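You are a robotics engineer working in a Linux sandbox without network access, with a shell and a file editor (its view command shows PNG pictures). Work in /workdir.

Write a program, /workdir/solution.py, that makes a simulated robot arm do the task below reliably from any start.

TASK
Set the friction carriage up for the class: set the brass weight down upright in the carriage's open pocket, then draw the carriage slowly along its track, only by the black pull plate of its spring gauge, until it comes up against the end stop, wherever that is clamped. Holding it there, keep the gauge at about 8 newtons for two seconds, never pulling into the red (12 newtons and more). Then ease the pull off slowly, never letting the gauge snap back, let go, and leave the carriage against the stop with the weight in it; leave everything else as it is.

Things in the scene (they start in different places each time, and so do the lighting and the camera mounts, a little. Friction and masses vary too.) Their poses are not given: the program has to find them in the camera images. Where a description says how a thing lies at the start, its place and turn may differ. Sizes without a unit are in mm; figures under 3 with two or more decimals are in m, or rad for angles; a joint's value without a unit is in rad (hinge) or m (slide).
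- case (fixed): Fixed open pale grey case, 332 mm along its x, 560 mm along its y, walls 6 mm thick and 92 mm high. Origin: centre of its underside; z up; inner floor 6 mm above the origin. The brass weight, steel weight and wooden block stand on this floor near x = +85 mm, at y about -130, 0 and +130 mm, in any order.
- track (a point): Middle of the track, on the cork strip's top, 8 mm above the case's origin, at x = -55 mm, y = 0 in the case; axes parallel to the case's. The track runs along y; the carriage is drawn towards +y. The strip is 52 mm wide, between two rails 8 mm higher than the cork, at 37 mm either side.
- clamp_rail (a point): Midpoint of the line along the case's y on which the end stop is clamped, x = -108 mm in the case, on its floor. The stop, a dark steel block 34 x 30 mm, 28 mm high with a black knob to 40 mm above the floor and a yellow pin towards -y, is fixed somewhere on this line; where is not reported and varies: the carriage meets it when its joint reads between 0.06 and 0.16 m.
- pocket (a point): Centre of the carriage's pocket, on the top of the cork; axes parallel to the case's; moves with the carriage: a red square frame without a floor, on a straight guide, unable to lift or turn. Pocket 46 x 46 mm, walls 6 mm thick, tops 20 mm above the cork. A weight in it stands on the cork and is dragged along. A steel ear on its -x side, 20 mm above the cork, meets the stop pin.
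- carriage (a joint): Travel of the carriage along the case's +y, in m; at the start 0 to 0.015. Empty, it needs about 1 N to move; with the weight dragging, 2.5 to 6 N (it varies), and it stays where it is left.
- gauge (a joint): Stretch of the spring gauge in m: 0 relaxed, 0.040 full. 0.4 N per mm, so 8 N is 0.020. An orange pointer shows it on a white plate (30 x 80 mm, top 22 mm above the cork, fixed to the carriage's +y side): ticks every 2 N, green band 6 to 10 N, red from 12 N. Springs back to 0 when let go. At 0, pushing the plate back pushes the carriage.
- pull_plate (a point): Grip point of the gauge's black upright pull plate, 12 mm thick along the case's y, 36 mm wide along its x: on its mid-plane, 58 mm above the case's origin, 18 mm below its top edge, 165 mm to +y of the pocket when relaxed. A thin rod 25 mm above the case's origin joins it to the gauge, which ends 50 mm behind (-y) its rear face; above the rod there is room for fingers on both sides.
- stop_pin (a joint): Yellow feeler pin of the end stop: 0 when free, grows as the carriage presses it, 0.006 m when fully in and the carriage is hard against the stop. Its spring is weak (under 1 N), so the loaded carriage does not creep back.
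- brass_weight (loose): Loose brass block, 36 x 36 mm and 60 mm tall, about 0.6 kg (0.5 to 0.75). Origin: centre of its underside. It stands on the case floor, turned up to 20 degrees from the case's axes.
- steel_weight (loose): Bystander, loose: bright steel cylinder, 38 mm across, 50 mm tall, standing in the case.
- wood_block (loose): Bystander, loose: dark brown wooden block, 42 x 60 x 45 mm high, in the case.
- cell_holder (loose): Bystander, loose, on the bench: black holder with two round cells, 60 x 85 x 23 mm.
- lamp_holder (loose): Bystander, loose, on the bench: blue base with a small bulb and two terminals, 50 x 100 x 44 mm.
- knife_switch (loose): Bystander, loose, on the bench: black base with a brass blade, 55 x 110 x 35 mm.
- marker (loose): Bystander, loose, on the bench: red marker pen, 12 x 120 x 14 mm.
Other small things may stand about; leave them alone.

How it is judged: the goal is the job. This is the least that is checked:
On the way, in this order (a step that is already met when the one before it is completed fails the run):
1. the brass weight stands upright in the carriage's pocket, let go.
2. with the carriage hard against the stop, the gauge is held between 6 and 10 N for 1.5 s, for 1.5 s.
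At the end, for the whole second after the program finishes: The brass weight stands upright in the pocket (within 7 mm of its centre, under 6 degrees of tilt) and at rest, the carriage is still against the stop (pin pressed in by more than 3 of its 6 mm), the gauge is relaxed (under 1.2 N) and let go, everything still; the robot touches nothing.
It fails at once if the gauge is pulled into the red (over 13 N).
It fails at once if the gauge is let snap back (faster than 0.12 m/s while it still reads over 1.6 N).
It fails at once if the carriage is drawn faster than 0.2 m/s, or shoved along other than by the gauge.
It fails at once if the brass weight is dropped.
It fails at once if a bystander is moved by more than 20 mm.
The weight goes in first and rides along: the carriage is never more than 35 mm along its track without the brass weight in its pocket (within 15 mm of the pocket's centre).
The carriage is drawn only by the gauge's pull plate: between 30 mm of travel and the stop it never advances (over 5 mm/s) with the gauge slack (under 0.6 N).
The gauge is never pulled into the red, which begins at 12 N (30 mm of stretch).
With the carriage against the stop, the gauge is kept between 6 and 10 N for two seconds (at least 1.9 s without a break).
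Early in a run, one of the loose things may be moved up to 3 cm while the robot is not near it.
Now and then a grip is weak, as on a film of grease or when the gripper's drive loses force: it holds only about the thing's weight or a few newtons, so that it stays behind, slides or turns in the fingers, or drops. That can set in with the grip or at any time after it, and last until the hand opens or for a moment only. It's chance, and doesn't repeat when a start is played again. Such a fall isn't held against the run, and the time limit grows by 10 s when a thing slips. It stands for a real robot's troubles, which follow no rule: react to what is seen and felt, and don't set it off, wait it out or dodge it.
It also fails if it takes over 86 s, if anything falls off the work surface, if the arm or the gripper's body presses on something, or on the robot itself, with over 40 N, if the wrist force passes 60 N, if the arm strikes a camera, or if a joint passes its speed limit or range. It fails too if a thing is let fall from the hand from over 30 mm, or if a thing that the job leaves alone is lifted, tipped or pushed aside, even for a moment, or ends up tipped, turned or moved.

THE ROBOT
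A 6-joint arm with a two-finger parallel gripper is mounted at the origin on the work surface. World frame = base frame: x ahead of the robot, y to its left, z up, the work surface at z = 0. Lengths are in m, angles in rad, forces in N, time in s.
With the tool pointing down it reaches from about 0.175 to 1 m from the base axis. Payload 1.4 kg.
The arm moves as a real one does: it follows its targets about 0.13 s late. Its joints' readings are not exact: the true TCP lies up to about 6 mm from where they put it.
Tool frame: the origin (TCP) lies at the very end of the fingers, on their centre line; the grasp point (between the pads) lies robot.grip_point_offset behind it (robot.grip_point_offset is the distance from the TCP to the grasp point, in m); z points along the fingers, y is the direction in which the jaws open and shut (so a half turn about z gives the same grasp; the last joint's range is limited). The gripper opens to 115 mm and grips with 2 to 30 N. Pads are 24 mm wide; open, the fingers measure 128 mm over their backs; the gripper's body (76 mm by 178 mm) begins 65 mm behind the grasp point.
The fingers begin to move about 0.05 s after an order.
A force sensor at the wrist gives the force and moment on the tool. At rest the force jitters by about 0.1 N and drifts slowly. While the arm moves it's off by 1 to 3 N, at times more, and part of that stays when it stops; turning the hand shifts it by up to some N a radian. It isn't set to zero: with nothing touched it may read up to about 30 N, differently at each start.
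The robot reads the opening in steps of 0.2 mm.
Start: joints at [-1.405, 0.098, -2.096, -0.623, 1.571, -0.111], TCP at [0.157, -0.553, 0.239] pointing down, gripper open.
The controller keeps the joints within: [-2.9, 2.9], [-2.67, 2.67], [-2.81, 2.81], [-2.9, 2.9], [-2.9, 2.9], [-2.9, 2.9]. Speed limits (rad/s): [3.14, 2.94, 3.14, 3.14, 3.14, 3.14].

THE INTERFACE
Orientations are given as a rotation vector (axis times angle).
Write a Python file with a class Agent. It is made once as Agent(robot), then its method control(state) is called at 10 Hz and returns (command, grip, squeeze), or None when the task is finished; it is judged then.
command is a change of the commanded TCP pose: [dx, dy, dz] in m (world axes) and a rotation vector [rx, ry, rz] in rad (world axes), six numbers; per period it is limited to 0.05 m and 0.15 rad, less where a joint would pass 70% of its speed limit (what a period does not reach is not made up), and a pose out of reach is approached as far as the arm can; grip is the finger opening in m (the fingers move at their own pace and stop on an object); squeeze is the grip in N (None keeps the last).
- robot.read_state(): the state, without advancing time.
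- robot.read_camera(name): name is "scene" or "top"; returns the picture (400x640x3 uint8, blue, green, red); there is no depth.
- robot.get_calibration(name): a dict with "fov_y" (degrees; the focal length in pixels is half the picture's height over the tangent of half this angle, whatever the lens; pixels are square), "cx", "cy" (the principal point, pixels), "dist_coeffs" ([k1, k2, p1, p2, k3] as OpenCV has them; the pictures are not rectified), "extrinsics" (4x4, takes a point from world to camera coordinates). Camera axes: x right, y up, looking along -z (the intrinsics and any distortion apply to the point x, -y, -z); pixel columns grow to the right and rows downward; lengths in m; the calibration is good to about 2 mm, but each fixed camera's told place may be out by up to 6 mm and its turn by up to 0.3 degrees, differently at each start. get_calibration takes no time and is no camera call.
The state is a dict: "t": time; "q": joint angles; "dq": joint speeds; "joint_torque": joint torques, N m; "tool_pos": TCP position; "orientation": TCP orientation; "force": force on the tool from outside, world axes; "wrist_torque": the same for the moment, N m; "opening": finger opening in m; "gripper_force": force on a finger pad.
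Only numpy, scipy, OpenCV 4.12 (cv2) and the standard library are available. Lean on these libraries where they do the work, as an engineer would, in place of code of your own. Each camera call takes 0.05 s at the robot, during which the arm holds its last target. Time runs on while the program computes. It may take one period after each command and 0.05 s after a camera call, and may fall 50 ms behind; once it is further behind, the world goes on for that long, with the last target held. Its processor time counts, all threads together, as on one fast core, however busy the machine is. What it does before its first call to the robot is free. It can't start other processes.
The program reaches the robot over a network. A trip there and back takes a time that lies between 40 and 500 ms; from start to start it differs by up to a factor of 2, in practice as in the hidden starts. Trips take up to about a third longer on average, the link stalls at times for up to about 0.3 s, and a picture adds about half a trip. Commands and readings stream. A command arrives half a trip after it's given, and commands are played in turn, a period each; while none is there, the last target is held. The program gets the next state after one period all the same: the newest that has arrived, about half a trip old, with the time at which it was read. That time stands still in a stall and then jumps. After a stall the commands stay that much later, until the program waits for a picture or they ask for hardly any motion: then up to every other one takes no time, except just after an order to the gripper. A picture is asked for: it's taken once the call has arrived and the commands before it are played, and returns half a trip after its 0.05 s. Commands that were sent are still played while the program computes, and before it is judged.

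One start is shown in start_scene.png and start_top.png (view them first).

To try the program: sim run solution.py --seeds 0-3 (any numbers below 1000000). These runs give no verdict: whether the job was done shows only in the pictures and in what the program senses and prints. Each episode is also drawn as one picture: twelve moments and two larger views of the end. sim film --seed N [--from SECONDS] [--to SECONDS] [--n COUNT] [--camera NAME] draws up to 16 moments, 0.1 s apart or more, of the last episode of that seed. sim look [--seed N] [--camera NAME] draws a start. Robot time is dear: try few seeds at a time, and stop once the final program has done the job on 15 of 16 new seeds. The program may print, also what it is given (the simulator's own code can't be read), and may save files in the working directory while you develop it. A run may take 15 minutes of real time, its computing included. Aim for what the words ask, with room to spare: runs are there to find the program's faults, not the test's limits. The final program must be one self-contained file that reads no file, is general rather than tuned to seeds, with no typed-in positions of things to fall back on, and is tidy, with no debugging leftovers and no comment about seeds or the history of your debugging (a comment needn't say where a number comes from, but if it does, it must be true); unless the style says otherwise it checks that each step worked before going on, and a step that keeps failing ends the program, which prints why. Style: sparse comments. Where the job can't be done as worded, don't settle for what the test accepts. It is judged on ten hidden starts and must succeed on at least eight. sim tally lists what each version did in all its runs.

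View /workdir/start_scene.png

View /workdir/start_top.png

```bash
cd /workdir; ls -la; sim --help; nproc; python3 -V
```

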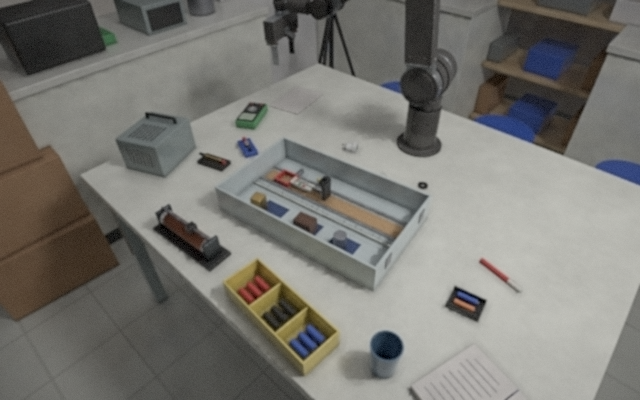

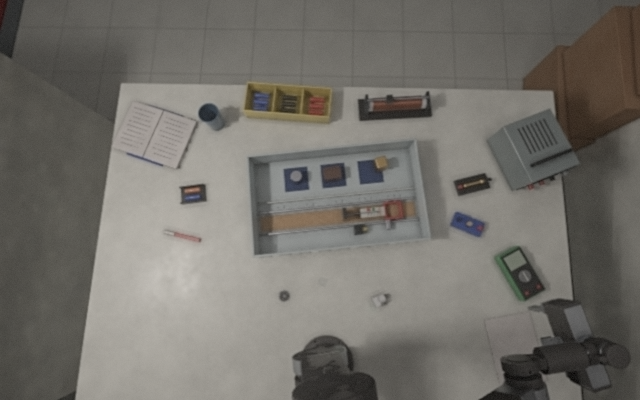

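```text
total 644
drwxr-xr-x  3 agent agent   4096 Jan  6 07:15 .
drwxr-xr-x 23 root  root    4096 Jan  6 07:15 ..
drwxr-xr-x  2 agent agent   4096 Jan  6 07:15 pics
-rw-r--r--  1 agent agent 346246 Jan  1  1970 start_scene.png
-rw-r--r--  1 agent agent 298652 Jan  1  1970 start_top.png
usage: sim [-h] {run,look,film,tally} ...

positional arguments:
  {run,look,film,tally}

options:
  -h, --help            show this help message and exit
4
Python 3.13.15
```

```bash
cd /workdir; for c in run look film tally; do sim $c --help; done; ls pics; python3 -c "
import cv2
a=cv2.imread('start_top.png')[125:275,230:450];b=cv2.imread('start_scene.png')[130:300,205:445]
cv2.imwrite('/tmp/a.png',cv2.resize(a,None,fx=6,fy=6,interpolation=cv2.INTER_CUBIC));cv2.imwrite('/tmp/b.png',cv2.resize(b,None,fx=6,fy=6,interpolation=cv2.INTER_CUBIC))"; pip list 2>/dev/null
```

View /tmp/a.png

View /tmp/b.png

```text
usage: sim run [-h] [--seeds SEEDS] [--film] program

positional arguments:
  program

options:
  -h, --help     show this help message and exit
  --seeds SEEDS
  --film
usage: sim look [-h] [--seed SEED] [--camera CAMERA]

options:
  -h, --help       show this help message and exit
  --seed SEED
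  --camera CAMERA
usage: sim film [-h] [--seed SEED] [--from START] [--to STOP] [--n N]
                [--camera CAMERA]

options:
  -h, --help       show this help message and exit
  --seed SEED
  --from START
  --to STOP
  --n N
  --camera CAMERA
usage: sim tally [-h] [program]

positional arguments:
  program

options:
  -h, --help  show this help message and exit
```

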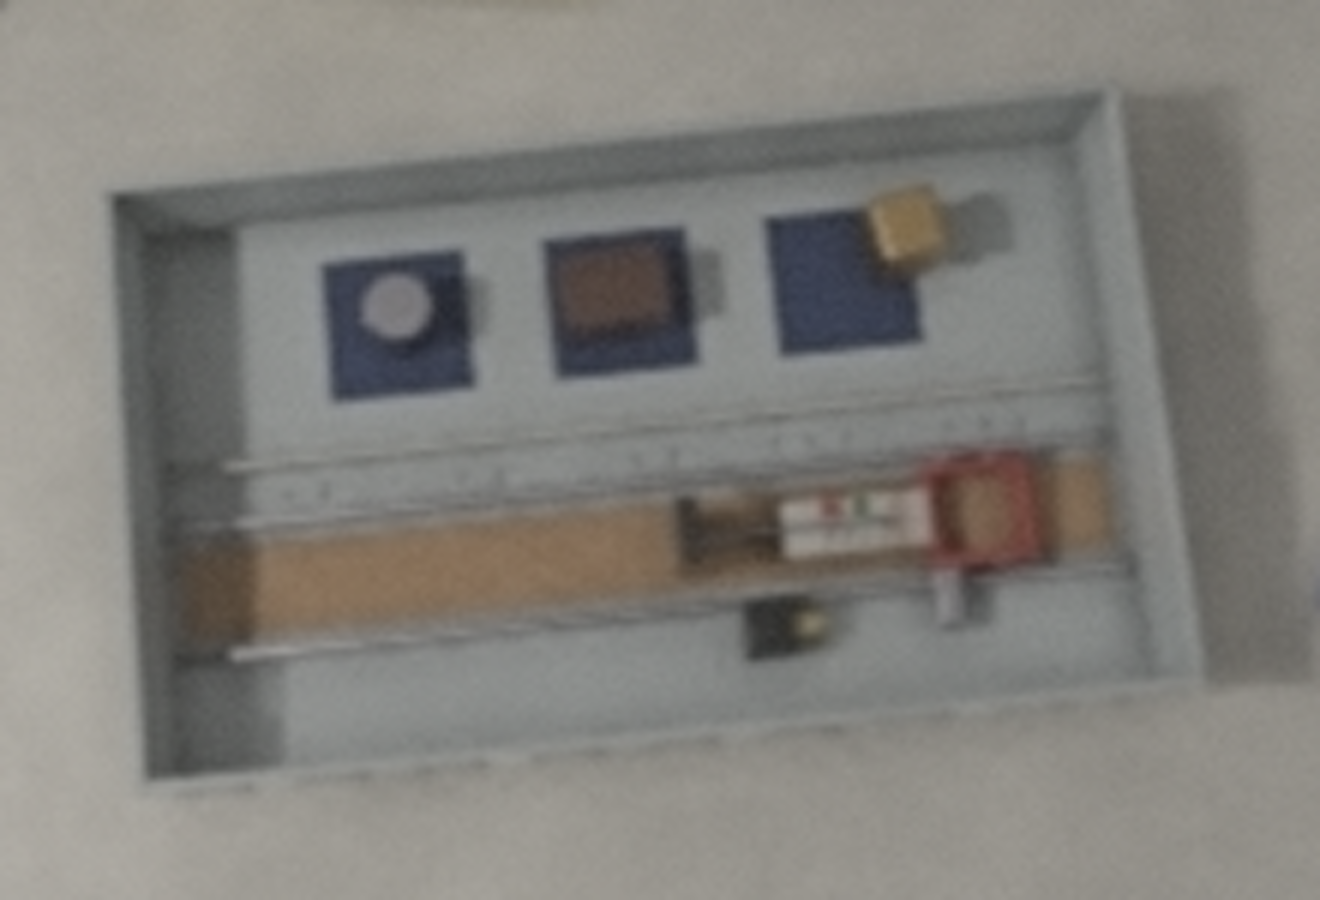

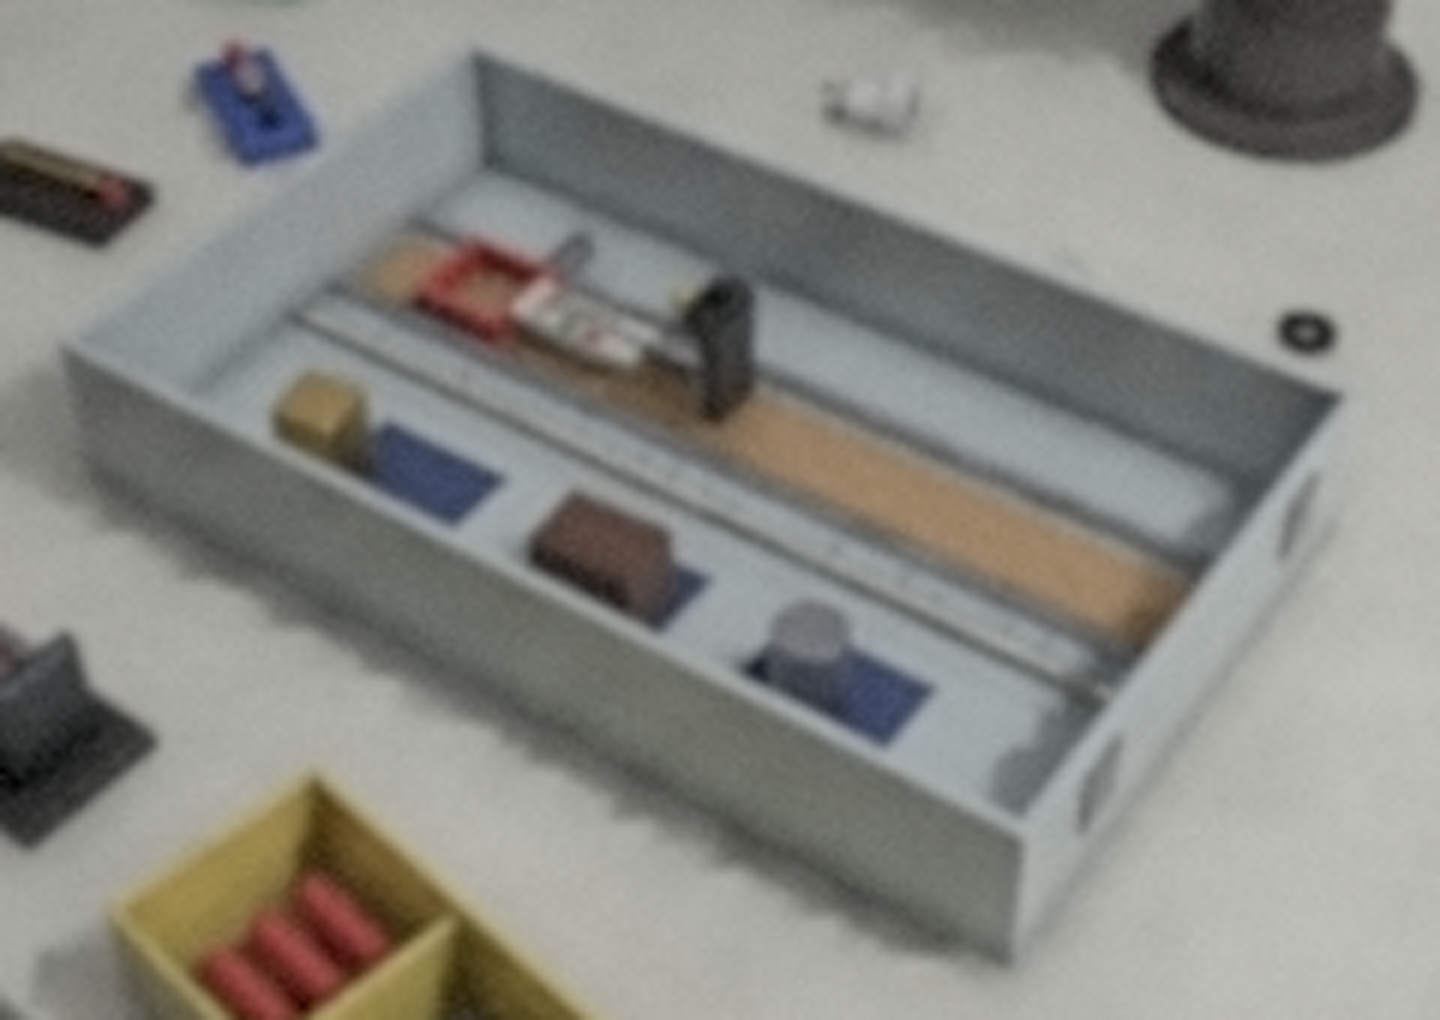

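```bash
cd /workdir; mkdir -p data; cat > cap.py <<'E'
import numpy as np, pickle, time, os
class Agent:
    def __init__(s, robot):
        s.r=robot
    def control(s, st):
        r=s.r
        d={'st':st,'cal':{n:r.get_calibration(n) for n in('top','scene')},'im':{n:[r.read_camera(n) for _ in range(2)] for n in('top','scene')}}
        print(st, r.read_state()['t'], r.grip_point_offset, d['cal'], [a for a in dir(r) if a[0]!='_'])
        pickle.dump(d,open('/workdir/data/cap_%d.pkl'%time.time_ns(),'wb'))
        return None
E
time sim run cap.py --seeds 0-7; ls data pics
```

```text
seed 0: ran (2.12 s)
  peaks (forces smoothed over 0.04 s; joint_speed as a share of its limit): {'wrist_N': 0.02, 'joint_speed': 0.0}
  printed:
    {'t': 0.0, 'q': array([-1.40540317,  0.09791506, -2.09714645, -0.62242197,  1.57080056,
           -0.11140842]), 'dq': array([ 7.00761738e-04, -3.89551880e-04, -1.36144957e-03,  1.09656278e-04,
           -1.12058722e-03,  4.60898796e-05]), 'joint_torque': array([ 9.25334560e-03, -2.11119047e+01,  1.40607538e+01, -2.28308298e+00,
           -3.24093899e-03,  4.56927007e-03]), 'tool_pos': array([ 0.15700532, -0.5523676 ,  0.23768561]), 'orientation': array([-2.50565396e+00,  1.89296469e+00,  2.09638909e-03]), 'force': array([ 2.93766424,  5.38549644, -9.00407634]), 'wrist_torque': array([ 0.18033849, -0.01449068,  0.05115114]), 'gripper_force': 0.0, 'opening': 0.115083} 0.7667 0.0115 {'top': {'fov_y': 59.587640385815966, 'cx': 326.13475743724274, 'cy': 196.47209311574736, 'dist_coeffs': array([-0.01029412,  0.        ,  0.        ,  0.        ,  0.        ]), 'extrinsics': array([[-0.00728456, -0.99997206,  0.00167468, -0.00251735],
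           [ 0.98034809, -0.00681142,  0.19715789, -0.54943409],
           [-0.19714098,  0.00307798,  0.98037032, -1.09767329],
           [ 0.        ,  0.        ,  0.        ,  1.        ]])}, 'scene': {'fov_y': 51.92243447335133, 'cx': 324.53977765103593, 'cy': 197.3371374838337, 'dist_coeffs': array([-0.04138855,  0.        ,  0.        ,  0.        ,  0.        ]), 'extrinsics': array([[-0.68875219,  0.72495133,  0.00812353,  0.35815339],
           [-0.49451834, -0.4779602 ,  0.72595155,  0.22687955],
           [ 0.53016226,  0.49598349,  0.68769787, -1.54498442],
           [ 0.        ,  0.        ,  0.        ,  1.        ]])}} ['IKError', 'get_calibration', 'grip_point_offset', 'read_camera', 'read_state']
seed 1: ran (2.18 s)
  peaks (forces smoothed over 0.04 s; joint_speed as a share of its limit): {'wrist_N': 0.02, 'joint_speed': 0.0}
  printed:
    {'t': 0.0, 'q': array([-1.40539933,  0.09791858, -2.09715181, -0.62242579,  1.57080164,
           -0.11139826]), 'dq': array([-0.00028397,  0.00030462, -0.00115142,  0.00064305,  0.00161961,
            0.0012886 ]), 'joint_torque': array([ 1.17239587e-02, -2.11268445e+01,  1.40663926e+01, -2.28139103e+00,
            9.34875530e-03,  1.06215964e-02]), 'tool_pos': array([ 0.15700736, -0.55236514,  0.23768142]), 'orientation': array([-2.50564459e+00,  1.89297004e+00,  2.10098657e-03]), 'force': array([ 0.7299663 , -5.32002232, -2.32683785]), 'wrist_torque': array([0.01992099, 0.00216281, 0.01602499]), 'gripper_force': 0.0, 'opening': 0.115083} 0.8167 0.0115 {'top': {'fov_y': 59.587640385815966, 'cx': 326.13475743724274, 'cy': 196.47209311574736, 'dist_coeffs': array([-0.01029412,  0.        ,  0.        ,  0.        ,  0.        ]), 'extrinsics': array([[-4.11873494e-02, -9.99107407e-01, -9.38032766e-03,
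             3.15431533e-02],
           [ 9.77872198e-01, -4.22356488e-02,  2.04895376e-01,
            -5.44652859e-01],
           [-2.05108673e-01, -7.33664164e-04,  9.78738931e-01,
            -1.11737913e+00],
           [ 0.00000000e+00,  0.00000000e+00,  0.00000000e+00,
             1.00000000e+00]])}, 'scene': {'fov_y': 51.92243447335133, 'cx': 324.53977765103593, 'cy': 197.3371374838337, 'dist_coeffs': array([-0.04138855,  0.        ,  0.        ,  0.        ,  0.        ]), 'extrinsics': array([[-0.66919694,  0.74305915,  0.00621029,  0.34371159],
           [-0.50404745, -0.46005277,  0.73094981,  0.24222362],
           [ 0.545996  ,  0.48601909,  0.68240297, -1.51769965],
           [ 0.        ,  0.        ,  0.        ,  1.        ]])}} ['IKError', 'get_calibration', 'grip_point_offset', 'read_camera', 'read_state']
seed 2: ran (2.23 s)
  peaks (forces smoothed over 0.04 s; joint_speed as a share of its limit): {'wrist_N': 0.02, 'joint_speed': 0.0}
  printed:
    {'t': 0.0, 'q': array([-1.40539416,  0.09791871, -2.09714934, -0.62242233,  1.57079747,
           -0.11139518]), 'dq': array([-0.00046155, -0.00058446,  0.00097013,  0.0012161 ,  0.00092962,
           -0.00100099]), 'joint_torque': array([ 9.29427388e-03, -2.11368872e+01,  1.40603086e+01, -2.28331010e+00,
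           -2.20715620e-03, -8.19470117e-03]), 'tool_pos': array([ 0.15700941, -0.55236489,  0.23768206]), 'orientation': array([-2.50564837e+00,  1.89296879e+00,  2.10679028e-03]), 'force': array([-0.22197226, -1.87444027, -7.77652033]), 'wrist_torque': array([ 0.03774232, -0.11743242,  0.02856512]), 'gripper_force': 0.0, 'opening': 0.115083} 0.875 0.0115 {'top': {'fov_y': 59.587640385815966, 'cx': 326.13475743724274, 'cy': 196.47209311574736, 'dist_coeffs': array([-0.01029412,  0.        ,  0.        ,  0.        ,  0.        ]), 'extrinsics': array([[-0.1111678 , -0.99379924,  0.00218727,  0.05699071],
           [ 0.97334397, -0.10843485,  0.2020975 , -0.54975018],
           [-0.20060716,  0.0245957 ,  0.97936297, -1.12302196],
           [ 0.        ,  0.        ,  0.        ,  1.        ]])}, 'scene': {'fov_y': 51.92243447335133, 'cx': 324.53977765103593, 'cy': 197.3371374838337, 'dist_coeffs': array([-0.04138855,  0.        ,  0.        ,  0.        ,  0.        ]), 'extrinsics': array([[-0.68139232,  0.731694  , -0.01812185,  0.37721626],
           [-0.50556448, -0.45261626,  0.73453596,  0.23962231],
           [ 0.52925331,  0.50966893,  0.67832774, -1.5476502 ],
           [ 0.        ,  0.        ,  0.        ,  1.        ]])}} ['IKError', 'get_calibration', 'grip_point_offset', 'read_camera', 'read_state']
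seed 3: ran (2.02 s)
  peaks (forces smoothed over 0.04 s; joint_speed as a share of its limit): {'wrist_N': 0.02, 'joint_speed': 0.0}
  printed:
    {'t': 0.0, 'q': array([-1.40539788,  0.09791802, -2.09715317, -0.62242276,  1.57080681,
           -0.11140029]), 'dq': array([-0.00069606,  0.00076508,  0.00022042,  0.00149956, -0.00021454,
           -0.00066658]), 'joint_torque': array([-2.41287149e-04, -2.11537599e+01,  1.40577419e+01, -2.27052828e+00,
            3.16907797e-03, -1.62175912e-03]), 'tool_pos': array([ 0.15700903, -0.55236348,  0.23768051]), 'orientation': array([-2.50564277e+00,  1.89296186e+00,  2.09977089e-03]), 'force': array([2.59849457, 0.11756102, 0.49269711]), 'wrist_torque': array([-0.00979009, -0.03256339,  0.02673587]), 'gripper_force': 0.0, 'opening': 0.115083} 0.6833 0.0115 {'top': {'fov_y': 59.587640385815966, 'cx': 326.13475743724274, 'cy': 196.47209311574736, 'dist_coeffs': array([-0.01029412,  0.        ,  0.        ,  0.        ,  0.        ]), 'extrinsics': array([[ 0.02309301, -0.99971341, -0.00631018,  0.00789087],
           [ 0.98504488,  0.02167527,  0.1709291 , -0.53154306],
           [-0.17074334, -0.01016307,  0.98526312, -1.13759354],
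           [ 0.        ,  0.        ,  0.        ,  1.        ]])}, 'scene': {'fov_y': 51.92243447335133, 'cx': 324.53977765103593, 'cy': 197.3371374838337, 'dist_coeffs': array([-0.04138855,  0.        ,  0.        ,  0.        ,  0.        ]), 'extrinsics': array([[-0.68087298,  0.73237214, -0.00655996,  0.37677958],
           [-0.50322354, -0.46129242,  0.73073619,  0.23711088],
           [ 0.53214477,  0.50083965,  0.68262844, -1.54213826],
           [ 0.        ,  0.        ,  0.        ,  1.        ]])}} ['IKError', 'get_calibration', 'grip_point_offset', 'read_camera', 'read_state']
seed 4: ran (1.97 s)
  peaks (forces smoothed over 0.04 s; joint_speed as a share of its limit): {'wrist_N': 0.02, 'joint_speed': 0.0}
  printed:
    {'t': 0.0, 'q': array([-1.40539842,  0.09791874, -2.09715042, -0.62241969,  1.57080245,
           -0.11140055]), 'dq': array([-1.66956248e-04,  3.90794940e-04, -3.40454281e-04,  6.66838322e-05,
           -5.90475875e-04,  3.84821092e-04]), 'joint_torque': array([ 7.30737633e-03, -2.11457269e+01,  1.40576909e+01, -2.27879207e+00,
           -1.23960583e-02, -6.22244294e-03]), 'tool_pos': array([ 0.15700792, -0.55236433,  0.23768103]), 'orientation': array([-2.50564446e+00,  1.89296367e+00,  2.10568272e-03]), 'force': array([-6.61224001, -0.66948236, -1.93316823]), 'wrist_torque': array([-0.03326052,  0.18058408,  0.06615255]), 'gripper_force': 0.0, 'opening': 0.115083} 0.6333 0.0115 {'top': {'fov_y': 59.587640385815966, 'cx': 326.13475743724274, 'cy': 196.47209311574736, 'dist_coeffs': array([-0.01029412,  0.        ,  0.        ,  0.        ,  0.        ]), 'extrinsics': array([[ 0.09120203, -0.99582593,  0.00359262, -0.03761902],
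           [ 0.9742836 ,  0.08997438,  0.20658188, -0.54715941],
           [-0.20604284, -0.01534046,  0.97842272, -1.11990009],
           [ 0.        ,  0.        ,  0.        ,  1.        ]])}, 'scene': {'fov_y': 51.92243447335133, 'cx': 324.53977765103593, 'cy': 197.3371374838337, 'dist_coeffs': array([-0.04138855,  0.        ,  0.        ,  0.        ,  0.        ]), 'extrinsics': array([[-0.66721045,  0.74484819, -0.00560194,  0.33172413],
           [-0.50209636, -0.44418065,  0.74202614,  0.22562793],
           [ 0.55020856,  0.49790031,  0.67034754, -1.56205165],
           [ 0.        ,  0.        ,  0.        ,  1.        ]])}} ['IKError', 'get_calibration', 'grip_point_offset', 'read_camera', 'read_state']
seed 5: ran (2.07 s)
  peaks (forces smoothed over 0.04 s; joint_speed as a share of its limit): {'wrist_N': 0.02, 'joint_speed': 0.0}
  printed:
    {'t': 0.0, 'q': array([-1.40539759,  0.09791467, -2.09715142, -0.62242862,  1.57080317,
           -0.11140537]), 'dq': array([ 3.75620595e-04,  1.55645264e-03, -6.29655991e-04, -5.68658253e-04,
            5.05650202e-04,  2.37003327e-05]), 'joint_torque': array([ 8.43430811e-03, -2.11666079e+01,  1.40462795e+01, -2.27354094e+00,
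           -1.54538808e-02,  5.31621370e-03]), 'tool_pos': array([ 0.15700879, -0.55236573,  0.23768433]), 'orientation': array([-2.50565598e+00,  1.89296125e+00,  2.09121124e-03]), 'force': array([ 1.12393102, -6.29496236, -1.27007001]), 'wrist_torque': array([-0.43690545, -0.04045445, -0.1964192 ]), 'gripper_force': 0.0, 'opening': 0.115083} 0.7333 0.0115 {'top': {'fov_y': 59.587640385815966, 'cx': 326.13475743724274, 'cy': 196.47209311574736, 'dist_coeffs': array([-0.01029412,  0.        ,  0.        ,  0.        ,  0.        ]), 'extrinsics': array([[-0.01600601, -0.99973776,  0.01637751,  0.00496907],
           [ 0.98103334, -0.01253776,  0.19343319, -0.53991375],
           [-0.19317713,  0.01916298,  0.98097675, -1.11340158],
           [ 0.        ,  0.        ,  0.        ,  1.        ]])}, 'scene': {'fov_y': 51.92243447335133, 'cx': 324.53977765103593, 'cy': 197.3371374838337, 'dist_coeffs': array([-0.04138855,  0.        ,  0.        ,  0.        ,  0.        ]), 'extrinsics': array([[-0.70457686,  0.70940821,  0.01764765,  0.39120045],
           [-0.47399866, -0.48898688,  0.73226846,  0.21121498],
           [ 0.52810673,  0.50757445,  0.68078738, -1.53104039],
           [ 0.        ,  0.        ,  0.        ,  1.        ]])}} ['IKError', 'get_calibration', 'grip_point_offset', 'read_camera', 'read_state']
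seed 6: ran (2.13 s)
  peaks (forces smoothed over 0.04 s; joint_speed as a share of its limit): {'wrist_N': 0.02, 'joint_speed': 0.0}
  printed:
    {'t': 0.0, 'q': array([-1.40540351,  0.09791404, -2.09715156, -0.62242441,  1.57079619,
           -0.11139585]), 'dq': array([-7.81133817e-04,  1.28132474e-03,  1.69490933e-04, -4.57525217e-05,
           -3.89431598e-04,  4.91057431e-04]), 'joint_torque': array([ 3.76464905e-03, -2.11469294e+01,  1.40595548e+01, -2.26811539e+00,
            8.69636418e-03,  5.10655611e-03]), 'tool_pos': array([ 0.15700391, -0.55236599,  0.23768391]), 'orientation': array([-2.50564337e+00,  1.89298211e+00,  2.10299320e-03]), 'force': array([-2.70357973,  7.24948907,  0.78544697]), 'wrist_torque': array([ 0.22460856,  0.09805587, -0.19890209]), 'gripper_force': 0.0, 'opening': 0.115083} 0.775 0.0115 {'top': {'fov_y': 59.587640385815966, 'cx': 326.13475743724274, 'cy': 196.47209311574736, 'dist_coeffs': array([-0.01029412,  0.        ,  0.        ,  0.        ,  0.        ]), 'extrinsics': array([[ 0.01258955, -0.99991427,  0.0035985 , -0.01508081],
           [ 0.98333814,  0.01303337,  0.18131805, -0.55345373],
           [-0.1813494 ,  0.00125583,  0.98341793, -1.1171043 ],
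           [ 0.        ,  0.        ,  0.        ,  1.        ]])}, 'scene': {'fov_y': 51.92243447335133, 'cx': 324.53977765103593, 'cy': 197.3371374838337, 'dist_coeffs': array([-0.04138855,  0.        ,  0.        ,  0.        ,  0.        ]), 'extrinsics': array([[-6.79502010e-01,  7.33673346e-01,  6.63091603e-04,
             3.53957199e-01],
           [-5.04993325e-01, -4.68362003e-01,  7.24995708e-01,
             2.37701777e-01],
           [ 5.32220593e-01,  4.92301184e-01,  6.88753065e-01,
            -1.53898125e+00],
           [ 0.00000000e+00,  0.00000000e+00,  0.00000000e+00,
             1.00000000e+00]])}} ['IKError', 'get_calibration', 'grip_point_offset', 'read_camera', 'read_state']
seed 7: ran (2.15 s)
  peaks (forces smoothed over 0.04 s; joint_speed as a share of its limit): {'wrist_N': 0.02, 'joint_speed': 0.0}
  printed:
    {'t': 0.0, 'q': array([-1.40540211,  0.09791887, -2.09715238, -0.62243009,  1.57080248,
           -0.11140413]), 'dq': array([-0.00057917,  0.00010738,  0.00013982,  0.00083056,  0.00124754,
           -0.00077704]), 'joint_torque': array([ 7.01154459e-03, -2.11340843e+01,  1.40503204e+01, -2.25725017e+00,
           -1.09369261e-02, -1.58320528e-02]), 'tool_pos': array([ 0.1570061 , -0.55236617,  0.23768167]), 'orientation': array([-2.50564891e+00,  1.89296724e+00,  2.09616028e-03]), 'force': array([ 1.53990062, -5.07591211,  0.53105416]), 'wrist_torque': array([-0.1120756 , -0.04440103, -0.05374167]), 'gripper_force': 0.0, 'opening': 0.115083} 0.8 0.0115 {'top': {'fov_y': 59.587640385815966, 'cx': 326.13475743724274, 'cy': 196.47209311574736, 'dist_coeffs': array([-0.01029412,  0.        ,  0.        ,  0.        ,  0.        ]), 'extrinsics': array([[ 0.11255275, -0.99362234,  0.00682117, -0.04377458],
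           [ 0.97130262,  0.11146688,  0.21011033, -0.54259897],
           [-0.20953065, -0.01702308,  0.97765389, -1.09980354],
           [ 0.        ,  0.        ,  0.        ,  1.        ]])}, 'scene': {'fov_y': 51.92243447335133, 'cx': 324.53977765103593, 'cy': 197.3371374838337, 'dist_coeffs': array([-0.04138855,  0.        ,  0.        ,  0.        ,  0.        ]), 'extrinsics': array([[-0.67891973,  0.73399574, -0.01783956,  0.37225165],
           [-0.50499059, -0.4491848 ,  0.73703292,  0.22974876],
           [ 0.53296576,  0.509395  ,  0.67562137, -1.50753866],
           [ 0.        ,  0.        ,  0.        ,  1.        ]])}} ['IKError', 'get_calibration', 'grip_point_offset', 'read_camera', 'read_state']
8 run
data:
cap_1799219766199600043.pkl
cap_1799219766244952160.pkl
cap_1799219766394593456.pkl
cap_1799219766708673728.pkl
cap_1799219770452495754.pkl
cap_1799219770925916480.pkl
cap_1799219770937582170.pkl
cap_1799219771758175779.pkl

pics:

real	0m10.995s
user	0m0.027s
sys	0m0.009s
```

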